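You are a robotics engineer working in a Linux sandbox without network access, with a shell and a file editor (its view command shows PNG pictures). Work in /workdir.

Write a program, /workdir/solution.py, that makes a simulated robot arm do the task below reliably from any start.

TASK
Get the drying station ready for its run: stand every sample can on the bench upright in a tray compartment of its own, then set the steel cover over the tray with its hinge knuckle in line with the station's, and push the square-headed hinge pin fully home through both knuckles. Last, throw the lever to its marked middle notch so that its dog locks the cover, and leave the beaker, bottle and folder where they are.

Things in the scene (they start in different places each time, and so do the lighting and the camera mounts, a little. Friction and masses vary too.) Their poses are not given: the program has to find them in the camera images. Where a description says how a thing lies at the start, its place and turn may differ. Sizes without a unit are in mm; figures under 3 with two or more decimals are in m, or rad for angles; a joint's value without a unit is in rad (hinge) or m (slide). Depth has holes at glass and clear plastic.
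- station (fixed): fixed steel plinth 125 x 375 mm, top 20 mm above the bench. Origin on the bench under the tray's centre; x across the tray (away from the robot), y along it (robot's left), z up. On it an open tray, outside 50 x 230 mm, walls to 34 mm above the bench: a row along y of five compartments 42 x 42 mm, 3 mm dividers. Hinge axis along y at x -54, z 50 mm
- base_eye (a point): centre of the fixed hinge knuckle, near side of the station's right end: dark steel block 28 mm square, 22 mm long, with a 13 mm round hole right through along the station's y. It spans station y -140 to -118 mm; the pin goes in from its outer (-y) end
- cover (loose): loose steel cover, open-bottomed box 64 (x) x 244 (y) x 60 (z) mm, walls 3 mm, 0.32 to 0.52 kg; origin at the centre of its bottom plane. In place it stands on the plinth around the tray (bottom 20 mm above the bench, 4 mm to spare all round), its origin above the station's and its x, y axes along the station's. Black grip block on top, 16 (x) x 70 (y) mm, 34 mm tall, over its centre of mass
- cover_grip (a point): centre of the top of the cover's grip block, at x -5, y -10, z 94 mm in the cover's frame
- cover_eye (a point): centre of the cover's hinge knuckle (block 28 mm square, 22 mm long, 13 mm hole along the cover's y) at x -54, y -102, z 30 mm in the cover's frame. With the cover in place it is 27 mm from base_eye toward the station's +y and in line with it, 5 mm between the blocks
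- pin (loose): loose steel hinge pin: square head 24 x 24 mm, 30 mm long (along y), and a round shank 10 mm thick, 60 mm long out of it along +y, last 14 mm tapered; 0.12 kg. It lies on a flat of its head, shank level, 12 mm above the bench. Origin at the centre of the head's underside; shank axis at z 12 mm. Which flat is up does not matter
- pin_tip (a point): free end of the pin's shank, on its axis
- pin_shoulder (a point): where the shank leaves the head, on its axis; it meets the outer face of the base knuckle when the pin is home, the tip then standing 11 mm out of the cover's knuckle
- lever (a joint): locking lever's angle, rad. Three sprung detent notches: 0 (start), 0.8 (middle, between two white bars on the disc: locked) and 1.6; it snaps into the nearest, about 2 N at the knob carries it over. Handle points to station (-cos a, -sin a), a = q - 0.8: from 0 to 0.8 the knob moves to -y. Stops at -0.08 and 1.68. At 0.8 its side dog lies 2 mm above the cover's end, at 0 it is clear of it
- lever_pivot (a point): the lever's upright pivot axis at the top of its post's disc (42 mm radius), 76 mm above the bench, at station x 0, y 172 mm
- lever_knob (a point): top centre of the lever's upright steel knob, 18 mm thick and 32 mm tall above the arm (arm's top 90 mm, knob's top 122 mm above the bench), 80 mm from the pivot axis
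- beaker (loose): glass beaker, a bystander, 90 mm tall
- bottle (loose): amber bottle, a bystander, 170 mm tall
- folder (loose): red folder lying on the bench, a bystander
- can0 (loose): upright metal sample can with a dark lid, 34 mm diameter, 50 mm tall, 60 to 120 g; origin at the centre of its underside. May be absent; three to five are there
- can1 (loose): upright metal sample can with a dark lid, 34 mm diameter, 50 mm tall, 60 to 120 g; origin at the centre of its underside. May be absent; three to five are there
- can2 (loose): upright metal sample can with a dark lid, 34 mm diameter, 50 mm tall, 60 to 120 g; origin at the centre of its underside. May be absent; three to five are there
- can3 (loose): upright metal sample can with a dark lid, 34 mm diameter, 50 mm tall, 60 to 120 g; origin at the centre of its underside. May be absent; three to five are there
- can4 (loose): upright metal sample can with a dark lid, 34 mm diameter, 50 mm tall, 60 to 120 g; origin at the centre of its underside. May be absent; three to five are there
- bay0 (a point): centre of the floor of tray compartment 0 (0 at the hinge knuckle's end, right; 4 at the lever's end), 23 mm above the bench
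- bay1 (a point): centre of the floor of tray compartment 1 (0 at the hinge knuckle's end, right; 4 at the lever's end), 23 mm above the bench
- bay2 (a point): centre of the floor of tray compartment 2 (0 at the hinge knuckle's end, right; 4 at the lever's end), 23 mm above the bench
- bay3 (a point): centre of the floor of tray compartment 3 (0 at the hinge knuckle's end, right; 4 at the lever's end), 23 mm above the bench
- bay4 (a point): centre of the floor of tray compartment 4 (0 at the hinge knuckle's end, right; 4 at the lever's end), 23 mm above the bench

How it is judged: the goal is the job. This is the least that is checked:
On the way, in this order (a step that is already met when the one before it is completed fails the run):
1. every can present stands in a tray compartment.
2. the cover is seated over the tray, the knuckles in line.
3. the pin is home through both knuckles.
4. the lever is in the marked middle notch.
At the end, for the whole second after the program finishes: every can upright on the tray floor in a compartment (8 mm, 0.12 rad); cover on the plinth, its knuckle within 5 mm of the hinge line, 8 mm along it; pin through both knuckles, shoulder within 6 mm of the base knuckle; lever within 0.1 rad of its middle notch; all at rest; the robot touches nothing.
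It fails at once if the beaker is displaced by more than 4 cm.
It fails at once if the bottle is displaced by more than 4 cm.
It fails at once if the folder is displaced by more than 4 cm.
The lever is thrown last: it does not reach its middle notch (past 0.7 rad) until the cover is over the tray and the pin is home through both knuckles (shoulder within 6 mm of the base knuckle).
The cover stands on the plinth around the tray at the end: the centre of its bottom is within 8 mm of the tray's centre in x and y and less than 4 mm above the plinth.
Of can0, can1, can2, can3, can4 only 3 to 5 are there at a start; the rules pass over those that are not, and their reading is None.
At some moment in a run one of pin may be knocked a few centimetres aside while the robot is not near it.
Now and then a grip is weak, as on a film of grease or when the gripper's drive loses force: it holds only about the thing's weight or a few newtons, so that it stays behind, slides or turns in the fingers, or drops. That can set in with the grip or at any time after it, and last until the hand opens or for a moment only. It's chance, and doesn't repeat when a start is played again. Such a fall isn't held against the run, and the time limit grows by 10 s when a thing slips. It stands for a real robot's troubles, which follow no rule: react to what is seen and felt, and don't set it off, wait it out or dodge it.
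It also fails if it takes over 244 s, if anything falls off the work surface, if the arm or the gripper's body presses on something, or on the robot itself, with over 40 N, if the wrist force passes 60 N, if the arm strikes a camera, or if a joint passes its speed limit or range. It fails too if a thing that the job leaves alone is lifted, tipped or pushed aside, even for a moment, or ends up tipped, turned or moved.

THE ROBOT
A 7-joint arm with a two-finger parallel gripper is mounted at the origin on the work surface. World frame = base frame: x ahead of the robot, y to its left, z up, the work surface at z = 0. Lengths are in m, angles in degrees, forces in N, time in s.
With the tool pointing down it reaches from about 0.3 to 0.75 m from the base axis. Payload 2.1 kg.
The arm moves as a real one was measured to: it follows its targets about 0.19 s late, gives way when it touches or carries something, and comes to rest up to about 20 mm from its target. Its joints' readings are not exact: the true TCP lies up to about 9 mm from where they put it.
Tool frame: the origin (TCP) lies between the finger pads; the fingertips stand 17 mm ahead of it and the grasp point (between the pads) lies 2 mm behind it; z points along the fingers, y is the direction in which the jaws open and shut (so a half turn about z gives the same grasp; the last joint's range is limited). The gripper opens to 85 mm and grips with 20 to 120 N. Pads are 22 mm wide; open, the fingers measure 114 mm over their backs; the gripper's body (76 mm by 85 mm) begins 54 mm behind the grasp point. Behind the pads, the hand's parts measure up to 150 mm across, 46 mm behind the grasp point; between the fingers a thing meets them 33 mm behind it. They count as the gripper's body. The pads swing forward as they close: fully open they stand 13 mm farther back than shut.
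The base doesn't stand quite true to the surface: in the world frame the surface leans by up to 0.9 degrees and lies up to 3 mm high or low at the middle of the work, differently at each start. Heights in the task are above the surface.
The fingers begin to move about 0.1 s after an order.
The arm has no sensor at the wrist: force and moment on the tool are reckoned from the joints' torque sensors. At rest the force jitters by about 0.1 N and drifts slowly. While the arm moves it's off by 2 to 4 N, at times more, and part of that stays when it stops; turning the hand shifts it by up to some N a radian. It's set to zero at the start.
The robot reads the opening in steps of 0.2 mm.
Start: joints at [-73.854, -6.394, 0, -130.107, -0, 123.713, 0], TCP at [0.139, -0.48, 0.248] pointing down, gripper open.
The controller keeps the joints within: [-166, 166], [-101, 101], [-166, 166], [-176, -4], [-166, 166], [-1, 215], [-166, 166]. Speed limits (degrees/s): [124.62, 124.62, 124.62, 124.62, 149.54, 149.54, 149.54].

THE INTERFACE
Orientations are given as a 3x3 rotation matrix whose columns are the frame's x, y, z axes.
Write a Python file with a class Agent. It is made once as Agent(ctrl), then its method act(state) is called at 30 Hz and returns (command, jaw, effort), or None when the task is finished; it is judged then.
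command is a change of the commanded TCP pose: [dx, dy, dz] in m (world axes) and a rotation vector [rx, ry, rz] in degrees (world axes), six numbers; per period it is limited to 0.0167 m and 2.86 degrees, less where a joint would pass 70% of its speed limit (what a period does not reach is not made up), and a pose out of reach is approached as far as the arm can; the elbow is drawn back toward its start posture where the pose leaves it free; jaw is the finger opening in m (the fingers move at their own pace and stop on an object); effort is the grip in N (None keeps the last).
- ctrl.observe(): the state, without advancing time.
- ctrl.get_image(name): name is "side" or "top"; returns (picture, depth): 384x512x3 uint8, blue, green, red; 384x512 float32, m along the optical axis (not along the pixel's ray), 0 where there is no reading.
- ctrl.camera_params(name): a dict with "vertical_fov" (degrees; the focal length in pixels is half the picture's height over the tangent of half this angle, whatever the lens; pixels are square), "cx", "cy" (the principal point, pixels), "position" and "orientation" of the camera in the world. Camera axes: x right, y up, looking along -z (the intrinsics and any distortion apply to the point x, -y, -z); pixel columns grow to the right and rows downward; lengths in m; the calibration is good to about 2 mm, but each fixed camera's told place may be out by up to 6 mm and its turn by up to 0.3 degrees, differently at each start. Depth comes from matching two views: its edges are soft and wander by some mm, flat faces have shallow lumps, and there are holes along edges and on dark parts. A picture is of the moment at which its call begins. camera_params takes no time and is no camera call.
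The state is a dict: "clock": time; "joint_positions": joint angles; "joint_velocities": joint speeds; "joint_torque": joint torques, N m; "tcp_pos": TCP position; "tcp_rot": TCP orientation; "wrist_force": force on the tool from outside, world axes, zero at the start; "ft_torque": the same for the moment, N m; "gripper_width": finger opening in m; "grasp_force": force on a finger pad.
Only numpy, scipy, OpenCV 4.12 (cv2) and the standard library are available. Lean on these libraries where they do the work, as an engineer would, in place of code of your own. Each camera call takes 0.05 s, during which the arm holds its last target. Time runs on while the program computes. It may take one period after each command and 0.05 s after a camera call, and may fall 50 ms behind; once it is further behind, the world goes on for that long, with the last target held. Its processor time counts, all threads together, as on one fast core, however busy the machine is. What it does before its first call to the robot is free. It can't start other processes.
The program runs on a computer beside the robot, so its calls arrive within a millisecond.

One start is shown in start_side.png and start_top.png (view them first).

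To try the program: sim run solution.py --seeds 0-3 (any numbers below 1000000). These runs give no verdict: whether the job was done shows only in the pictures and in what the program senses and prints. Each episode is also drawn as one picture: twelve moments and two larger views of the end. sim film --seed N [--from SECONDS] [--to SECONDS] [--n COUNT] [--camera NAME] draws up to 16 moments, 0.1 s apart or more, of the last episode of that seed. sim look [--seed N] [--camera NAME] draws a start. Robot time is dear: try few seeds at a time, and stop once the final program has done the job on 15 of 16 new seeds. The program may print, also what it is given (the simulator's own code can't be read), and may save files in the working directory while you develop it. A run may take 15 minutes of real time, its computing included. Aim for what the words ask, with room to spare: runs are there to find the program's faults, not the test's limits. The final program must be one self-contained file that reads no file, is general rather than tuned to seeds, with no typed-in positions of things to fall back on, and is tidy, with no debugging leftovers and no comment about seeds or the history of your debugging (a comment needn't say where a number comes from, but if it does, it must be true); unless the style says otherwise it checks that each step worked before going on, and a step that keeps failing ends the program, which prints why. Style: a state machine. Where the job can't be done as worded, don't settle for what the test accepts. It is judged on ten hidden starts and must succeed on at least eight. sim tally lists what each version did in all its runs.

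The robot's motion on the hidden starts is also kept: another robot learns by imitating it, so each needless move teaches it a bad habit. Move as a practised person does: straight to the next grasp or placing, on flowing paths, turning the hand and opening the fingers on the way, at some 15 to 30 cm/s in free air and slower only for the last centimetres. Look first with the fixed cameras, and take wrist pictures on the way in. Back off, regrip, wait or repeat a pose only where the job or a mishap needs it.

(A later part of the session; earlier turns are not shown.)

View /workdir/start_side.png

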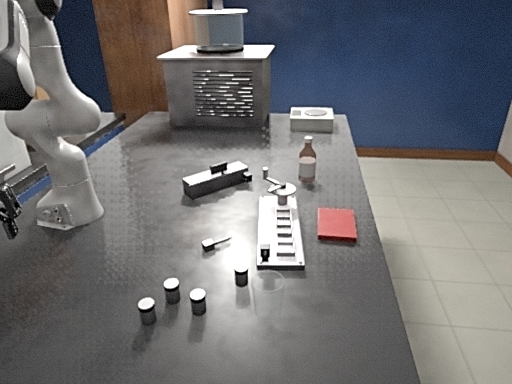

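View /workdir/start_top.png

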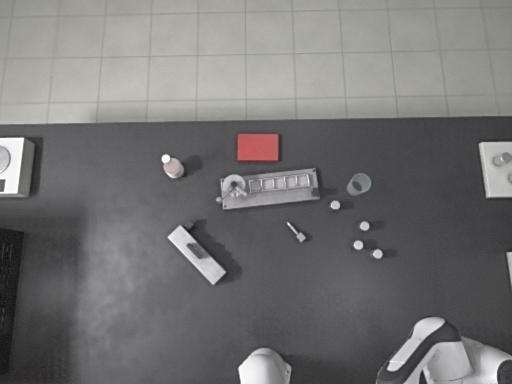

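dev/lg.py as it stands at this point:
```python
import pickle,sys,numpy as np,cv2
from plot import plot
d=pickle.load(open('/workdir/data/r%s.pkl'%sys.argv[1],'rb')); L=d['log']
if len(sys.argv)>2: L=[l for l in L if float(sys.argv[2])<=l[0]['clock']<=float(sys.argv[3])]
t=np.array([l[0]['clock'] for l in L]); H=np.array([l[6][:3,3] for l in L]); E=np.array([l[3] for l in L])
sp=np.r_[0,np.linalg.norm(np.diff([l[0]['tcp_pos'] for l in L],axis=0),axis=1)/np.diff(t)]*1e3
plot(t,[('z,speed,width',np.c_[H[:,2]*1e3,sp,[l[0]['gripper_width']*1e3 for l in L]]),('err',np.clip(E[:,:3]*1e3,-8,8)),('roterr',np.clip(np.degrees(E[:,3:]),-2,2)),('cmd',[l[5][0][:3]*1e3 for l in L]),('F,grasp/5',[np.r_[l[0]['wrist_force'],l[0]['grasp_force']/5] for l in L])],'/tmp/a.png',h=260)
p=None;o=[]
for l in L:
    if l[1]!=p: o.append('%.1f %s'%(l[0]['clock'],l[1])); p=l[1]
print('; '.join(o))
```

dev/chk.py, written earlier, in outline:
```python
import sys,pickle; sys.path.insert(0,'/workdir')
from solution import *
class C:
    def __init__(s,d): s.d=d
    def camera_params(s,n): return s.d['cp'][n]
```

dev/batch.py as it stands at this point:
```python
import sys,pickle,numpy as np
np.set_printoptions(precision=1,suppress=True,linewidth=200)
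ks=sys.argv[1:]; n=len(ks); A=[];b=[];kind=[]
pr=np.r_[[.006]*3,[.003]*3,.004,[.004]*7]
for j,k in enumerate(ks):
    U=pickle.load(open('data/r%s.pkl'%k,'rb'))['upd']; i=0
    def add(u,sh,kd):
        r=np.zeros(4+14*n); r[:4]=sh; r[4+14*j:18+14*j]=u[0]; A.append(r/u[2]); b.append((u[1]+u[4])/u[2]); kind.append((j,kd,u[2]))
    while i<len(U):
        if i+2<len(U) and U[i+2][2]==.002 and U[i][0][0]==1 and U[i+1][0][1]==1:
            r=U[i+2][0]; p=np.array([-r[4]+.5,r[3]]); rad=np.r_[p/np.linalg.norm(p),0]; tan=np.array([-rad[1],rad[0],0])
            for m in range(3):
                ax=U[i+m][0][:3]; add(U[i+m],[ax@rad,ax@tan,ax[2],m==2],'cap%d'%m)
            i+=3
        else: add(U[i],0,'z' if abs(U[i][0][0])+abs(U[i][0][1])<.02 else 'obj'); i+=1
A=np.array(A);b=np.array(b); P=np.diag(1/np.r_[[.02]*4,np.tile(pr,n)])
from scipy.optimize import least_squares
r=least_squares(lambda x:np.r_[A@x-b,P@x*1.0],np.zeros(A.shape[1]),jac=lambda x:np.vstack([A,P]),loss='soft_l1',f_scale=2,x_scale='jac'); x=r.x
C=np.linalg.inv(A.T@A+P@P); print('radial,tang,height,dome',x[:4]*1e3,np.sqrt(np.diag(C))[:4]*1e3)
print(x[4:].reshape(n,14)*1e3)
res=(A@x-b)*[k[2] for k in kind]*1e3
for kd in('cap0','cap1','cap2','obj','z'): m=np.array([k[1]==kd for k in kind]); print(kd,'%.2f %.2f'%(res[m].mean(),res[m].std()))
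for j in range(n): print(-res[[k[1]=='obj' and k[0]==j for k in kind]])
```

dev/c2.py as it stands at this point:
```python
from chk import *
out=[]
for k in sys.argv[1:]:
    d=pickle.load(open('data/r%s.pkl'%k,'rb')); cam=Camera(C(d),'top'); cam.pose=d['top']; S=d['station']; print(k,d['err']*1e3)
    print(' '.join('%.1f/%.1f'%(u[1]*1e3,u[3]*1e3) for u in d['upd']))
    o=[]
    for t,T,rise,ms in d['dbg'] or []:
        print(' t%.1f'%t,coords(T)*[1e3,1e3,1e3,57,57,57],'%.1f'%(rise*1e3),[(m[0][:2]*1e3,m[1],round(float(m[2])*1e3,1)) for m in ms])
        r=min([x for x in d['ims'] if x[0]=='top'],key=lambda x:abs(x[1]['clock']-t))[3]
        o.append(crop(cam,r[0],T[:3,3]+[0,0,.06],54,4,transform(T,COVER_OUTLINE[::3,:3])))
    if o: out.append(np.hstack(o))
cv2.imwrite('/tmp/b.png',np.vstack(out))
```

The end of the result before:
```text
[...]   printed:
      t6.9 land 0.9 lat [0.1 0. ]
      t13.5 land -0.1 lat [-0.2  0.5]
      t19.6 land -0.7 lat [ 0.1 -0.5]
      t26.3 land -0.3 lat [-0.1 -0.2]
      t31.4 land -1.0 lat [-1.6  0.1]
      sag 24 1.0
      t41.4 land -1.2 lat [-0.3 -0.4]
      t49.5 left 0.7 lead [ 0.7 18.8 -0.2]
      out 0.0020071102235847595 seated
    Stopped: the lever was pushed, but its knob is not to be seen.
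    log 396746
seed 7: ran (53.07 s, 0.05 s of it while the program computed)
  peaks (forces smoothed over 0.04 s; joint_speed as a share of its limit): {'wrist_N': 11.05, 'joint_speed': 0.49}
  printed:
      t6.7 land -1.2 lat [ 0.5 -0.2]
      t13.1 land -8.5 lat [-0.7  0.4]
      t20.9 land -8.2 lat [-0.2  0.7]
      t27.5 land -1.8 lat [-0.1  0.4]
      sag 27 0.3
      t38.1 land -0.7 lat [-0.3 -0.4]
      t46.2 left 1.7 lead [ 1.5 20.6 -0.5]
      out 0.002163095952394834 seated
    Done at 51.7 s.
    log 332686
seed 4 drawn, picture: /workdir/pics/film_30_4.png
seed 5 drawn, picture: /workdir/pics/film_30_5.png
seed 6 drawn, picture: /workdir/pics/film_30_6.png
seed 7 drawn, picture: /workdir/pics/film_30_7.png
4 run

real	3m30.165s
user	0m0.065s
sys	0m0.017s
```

```bash
cd /workdir; python3 dev/lg.py 332686 8 22; cp /tmp/a.png /tmp/c.png; python3 dev/lg.py 358252 30 45;  python3 dev/batch.py 358252 355578 396746 332686
```

View /tmp/c.png

View /tmp/a.png

View /workdir/pics/film_30_6.png

```text
8.0 pick_can/approach/settle/follow; 9.0 pick_can/approach/settle; 9.3 pick_can/grip; 9.4 pick_can/grip/close_on; 9.7 place_can/follow; 11.7 place_can/set_down/lower/lower; 13.1 place_can/release; 13.2 pick_can/approach/follow; 13.7 pick_can/approach/settle/follow; 16.3 pick_can/approach/settle; 16.4 pick_can/grip; 16.4 pick_can/grip/close_on; 16.8 place_can/follow; 19.5 place_can/set_down/lower/lower; 20.9 place_can/release; 21.1 pick_can/approach/follow; 21.5 pick_can/approach/settle/follow
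30.0 place_cover/release; 30.1 pick_pin/approach/follow; 30.5 pick_pin/approach/settle/follow; 31.9 pick_pin/approach/settle; 32.1 pick_pin/grip; 32.1 pick_pin/grip/close_on; 32.5 insert_pin/settle/follow; 35.0 insert_pin/settle; 35.1 insert_pin/push_along_hinge/push_along_hinge; 38.1 insert_pin/release; 38.3 throw_lever/approach/follow; 40.4 throw_lever/approach/settle/follow; 41.1 throw_lever/approach/settle; 41.2 throw_lever/follow; 42.6 throw_lever/wait; 42.8 throw_lever/settle/follow; 43.5 throw_lever/settle
radial,tang,height,dome [-2.1 -2.2 -0.3 -2.7] [0.9 0.8 3.4 1.4]
[[-3.5  2.5 -3.5  1.2 -0.9 -0.1  2.1  0.3  4.6  4.4 -4.   2.5  0.1  1.2]
 [-1.1  2.9 -0.3  1.6 -0.9 -0.2 -0.9  0.3  2.3  4.2 -3.1  0.3 -2.   1.1]
 [-2.1 -1.9  3.3 -1.8 -0.8  2.2 -2.2  3.6  0.8  6.6 -4.2  7.9 -2.4  3.7]
 [-1.2 -2.3  0.  -0.2 -2.8  1.4  0.2  2.   0.4  8.9 -4.9  2.7 -1.7  2.1]]
cap0 -0.03 0.26
cap1 0.03 0.45
cap2 0.01 1.11
obj 0.03 0.72
z -0.08 0.96
[ 0.8 -0.3 -1.2 -0.4]
[ 0.3 -0.2 -0.1 -0.5]
[ 0.7  0.4 -0.3  0.1  0.4 -1.1 -0.2  2.2]
[ 0.4 -0.1 -0.9 -0.8  0.2]
```

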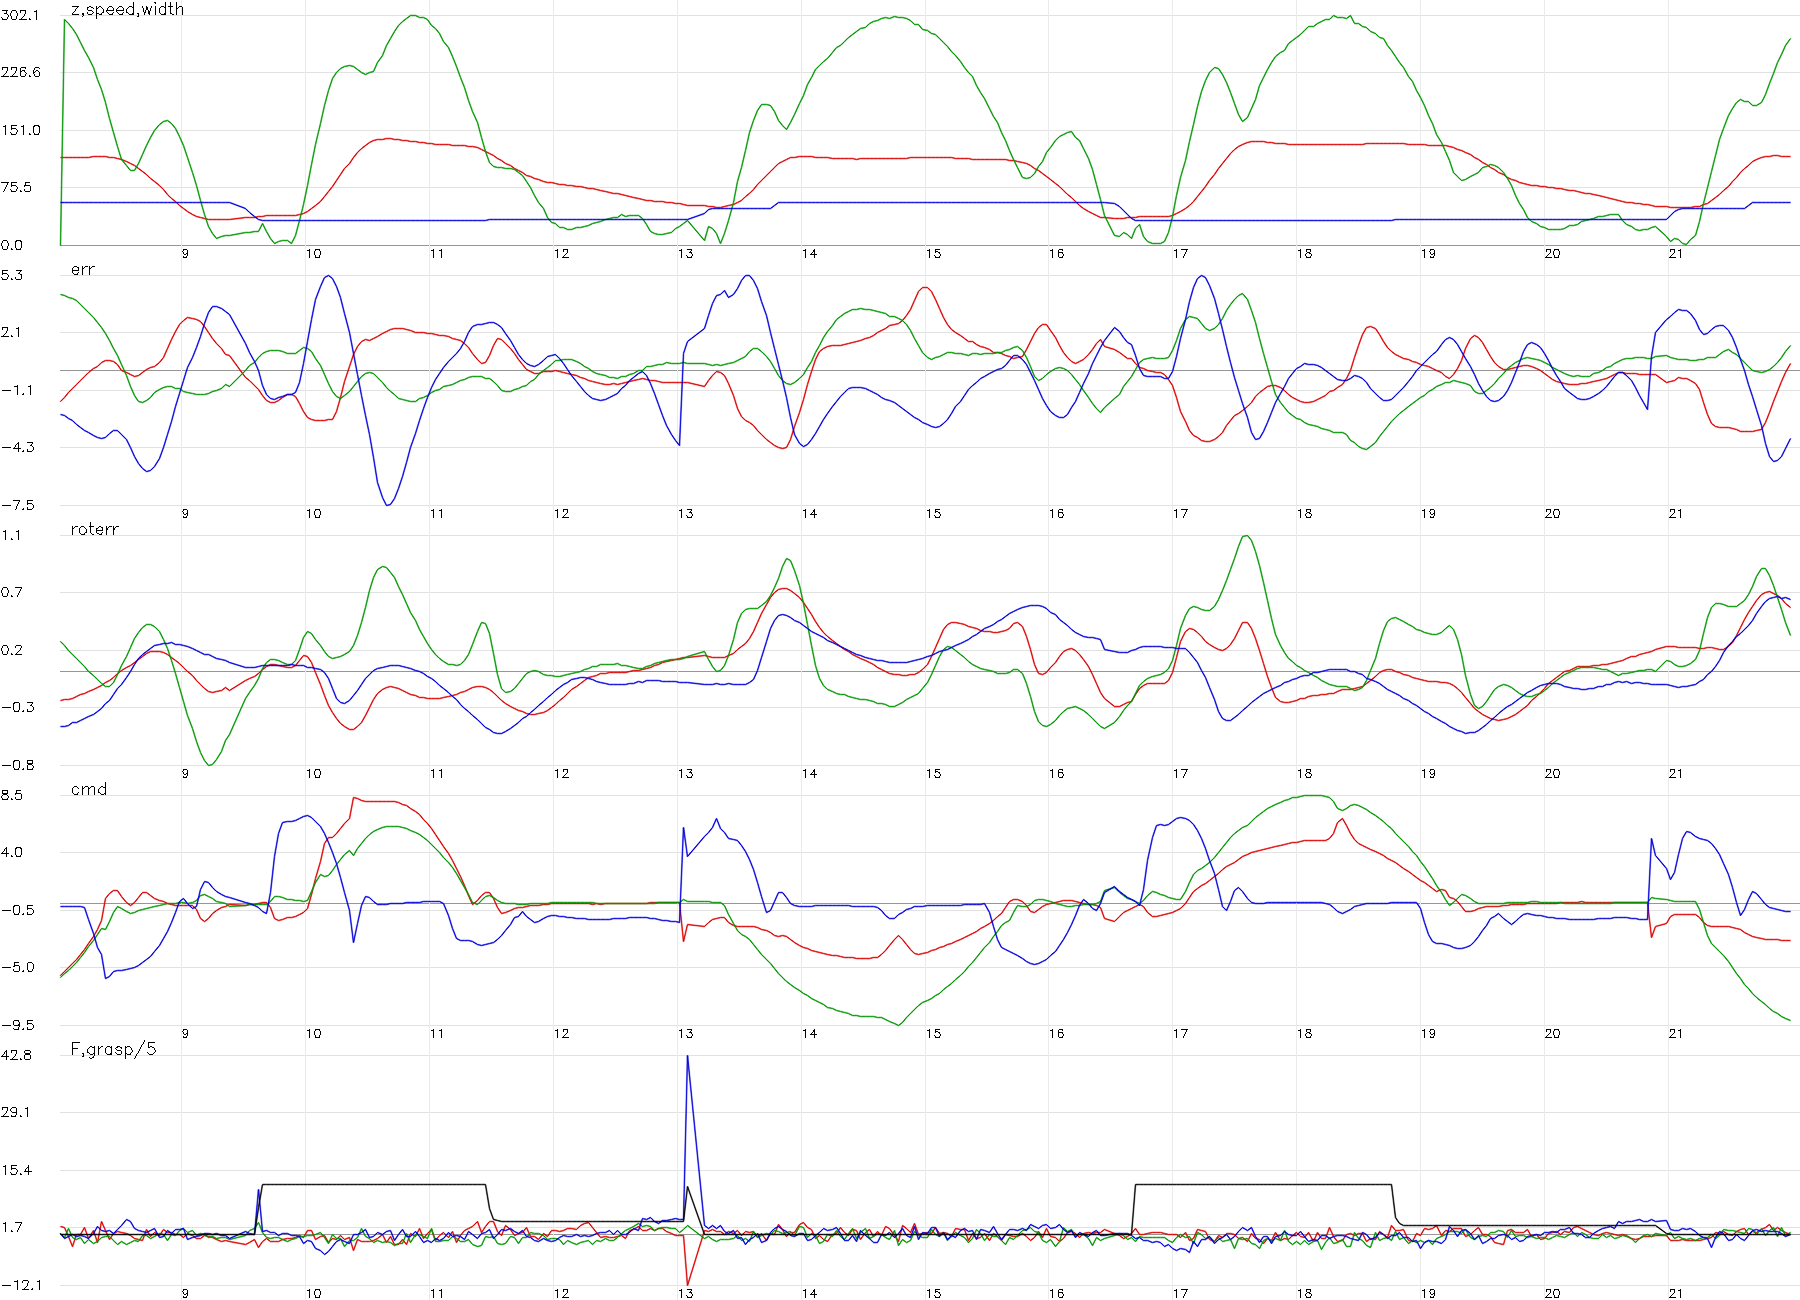

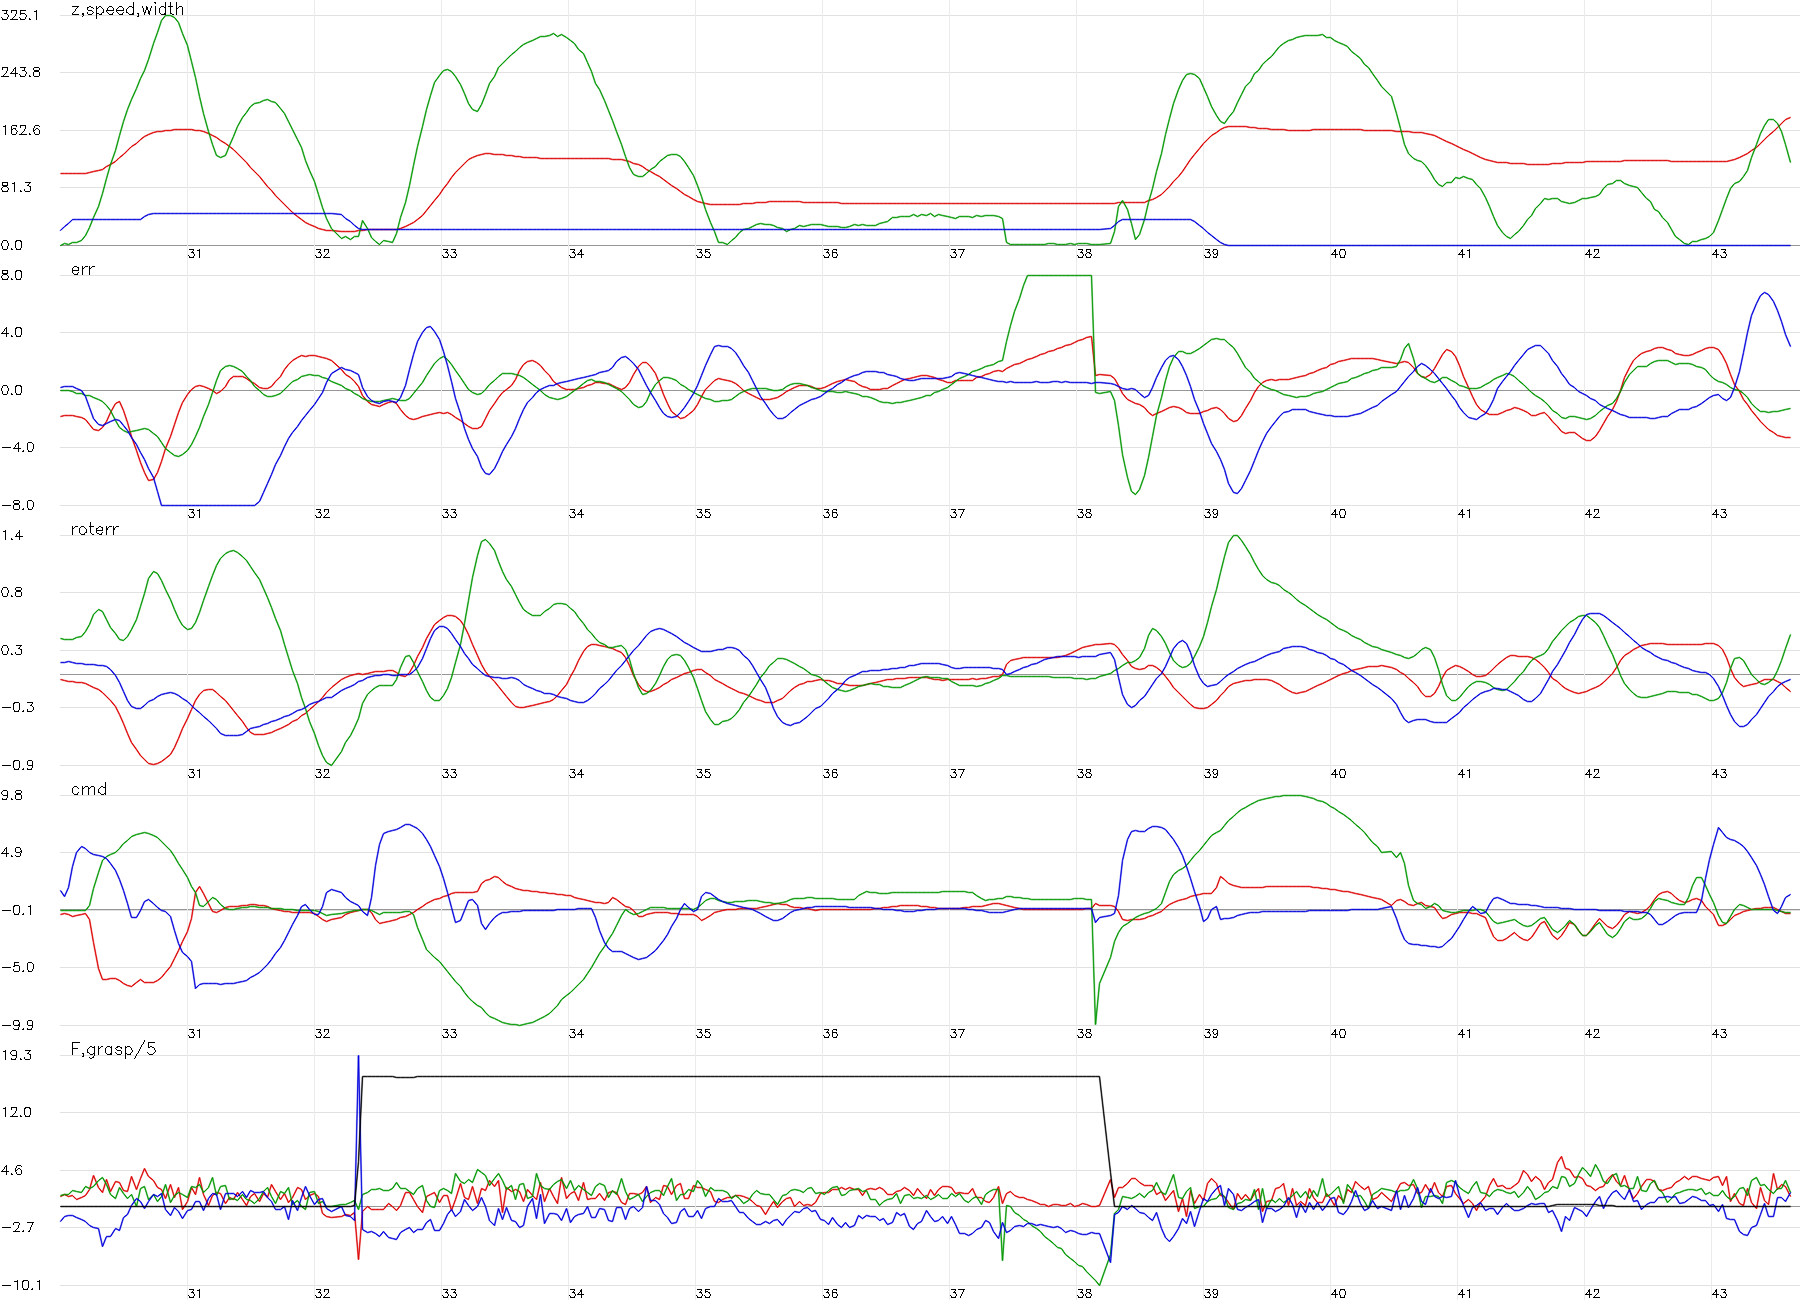

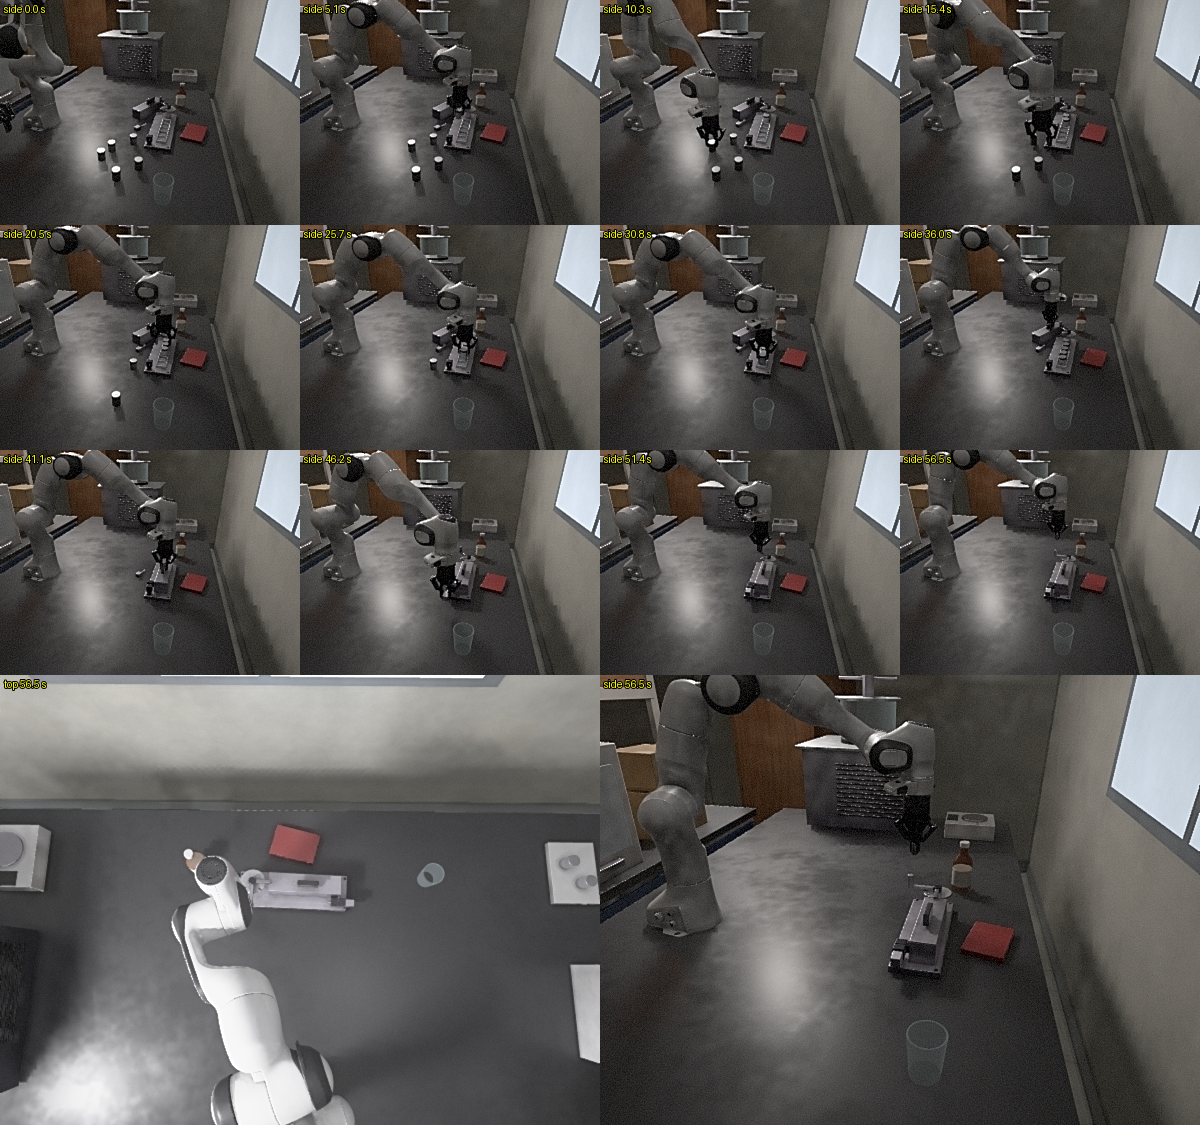

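```bash
cd /workdir; cat > dev/c3.py <<'E'
from chk import *
rows=[];r2=[];r3=[]
for k in sys.argv[1:]:
    d=pickle.load(open('data/r%s.pkl'%k,'rb')); cam=Camera(C(d),'top'); cam.pose=d['top']; S=d['station']
    r=[x for x in d['ims'] if x[0]=='top' and x[2].startswith('throw')][-1][3]; v=View(cam,[r])
    X,Y=np.meshgrid(np.arange(-10,-100,-.2),np.arange(-95,-190,-.2),indexing='ij')
    im=v.sample(v.colour[...,1].copy(),transform(S,np.stack([X/1e3,Y/1e3,X*0+.062],-1))); im=cv2.cvtColor(np.clip(im,0,255).astype(np.uint8),cv2.COLOR_GRAY2BGR)
    for y in(-118,-140,-170): cv2.line(im,((-95-y)*5,0),((-95-y)*5,140),(0,0,255))
    for x in(-42,-66): cv2.line(im,(400,(-10-x)*5),(475,(-10-x)*5),(0,0,255))
    rows.append(im)
    sc=Camera(C(d),'side'); sc.pose=d['side']; v=View(sc,[x[3] for x in d['ims'][-2:]]); kp=transform(S,knob_position(.8))
    r2.append(cv2.resize(crop(sc,v.colour.astype(np.uint8),kp,25,9,transform(S,[knob_position(q) for q in(0,.7,.8,.9,1.6)])),(475,450)))
    z=v.points[...,2]; zc=cv2.applyColorMap(np.clip(np.nan_to_num(z)/.14*255,0,255).astype(np.uint8),cv2.COLORMAP_TURBO); zc[np.isnan(z)]=0
    r3.append(cv2.resize(crop(sc,zc,kp,25,9),(475,450)))
cv2.imwrite('/tmp/b.png',np.vstack([np.hstack(x) for x in(rows,r2,r3)]))
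E
python3 dev/c3.py 358252 355578 396746 332686
python3 - <<'E'
s=open('dev/batch.py').read()
s=s.replace("r=np.zeros(4+14*n); r[:4]=sh; r[4+14*j:18+14*j]=u[0]","r=np.zeros(11+14*n); r[:4]=sh; r[4:11]=u[0][7:]; r[11+14*j:25+14*j]=u[0]").replace("[.02]*4,np.tile","[.02]*4,[.006]*7,np.tile").replace("print(x[4:].reshape","print('mean q',x[4:11]*1e3,np.sqrt(np.diag(C))[4:11]*1e3);print(x[11:].reshape").replace("[.004]*7]","[.0025]*7]")
open('dev/batch.py','w').write(s)
E
python3 dev/batch.py 358252 355578 396746 332686
```

View /tmp/b.png

```text
radial,tang,height,dome [-3.8  0.6  2.3 -4.7] [1.5 1.5 3.6 1.7]
mean q [-0.4  2.8  5.8 -3.7 11.9 -4.3  9.7] [2.6 2.3 2.8 2.7 4.8 4.3 5.2]
[[-2.2  1.5 -3.9  1.3 -1.5 -1.9  2.2 -1.2  1.4 -0.7 -0.5 -0.   0.3  0. ]
 [ 0.1  1.8 -0.1  1.3 -1.6 -1.7 -0.8 -1.   0.2 -0.7  0.2 -0.8 -0.5 -0.1]
 [-1.2 -2.4  3.6 -1.9 -1.4  2.1 -2.1  1.3 -0.4  1.  -0.   2.5 -0.5  1.1]
 [-0.1 -2.4  0.4 -0.3 -3.9  1.6 -0.1  0.9 -0.7  1.4 -0.3 -0.  -0.   0.3]]
cap0 -0.00 0.24
cap1 0.01 0.32
cap2 0.02 1.11
obj 0.01 0.63
z -0.18 0.86
[ 0.6 -0.3 -0.9 -0.8]
[ 0.3 -0.2 -0.   0.1]
[ 0.5  0.2 -0.3  0.1  0.4 -1.1  0.   2. ]
[ 0.3 -0.1 -0.6 -0.5 -0.1]
```

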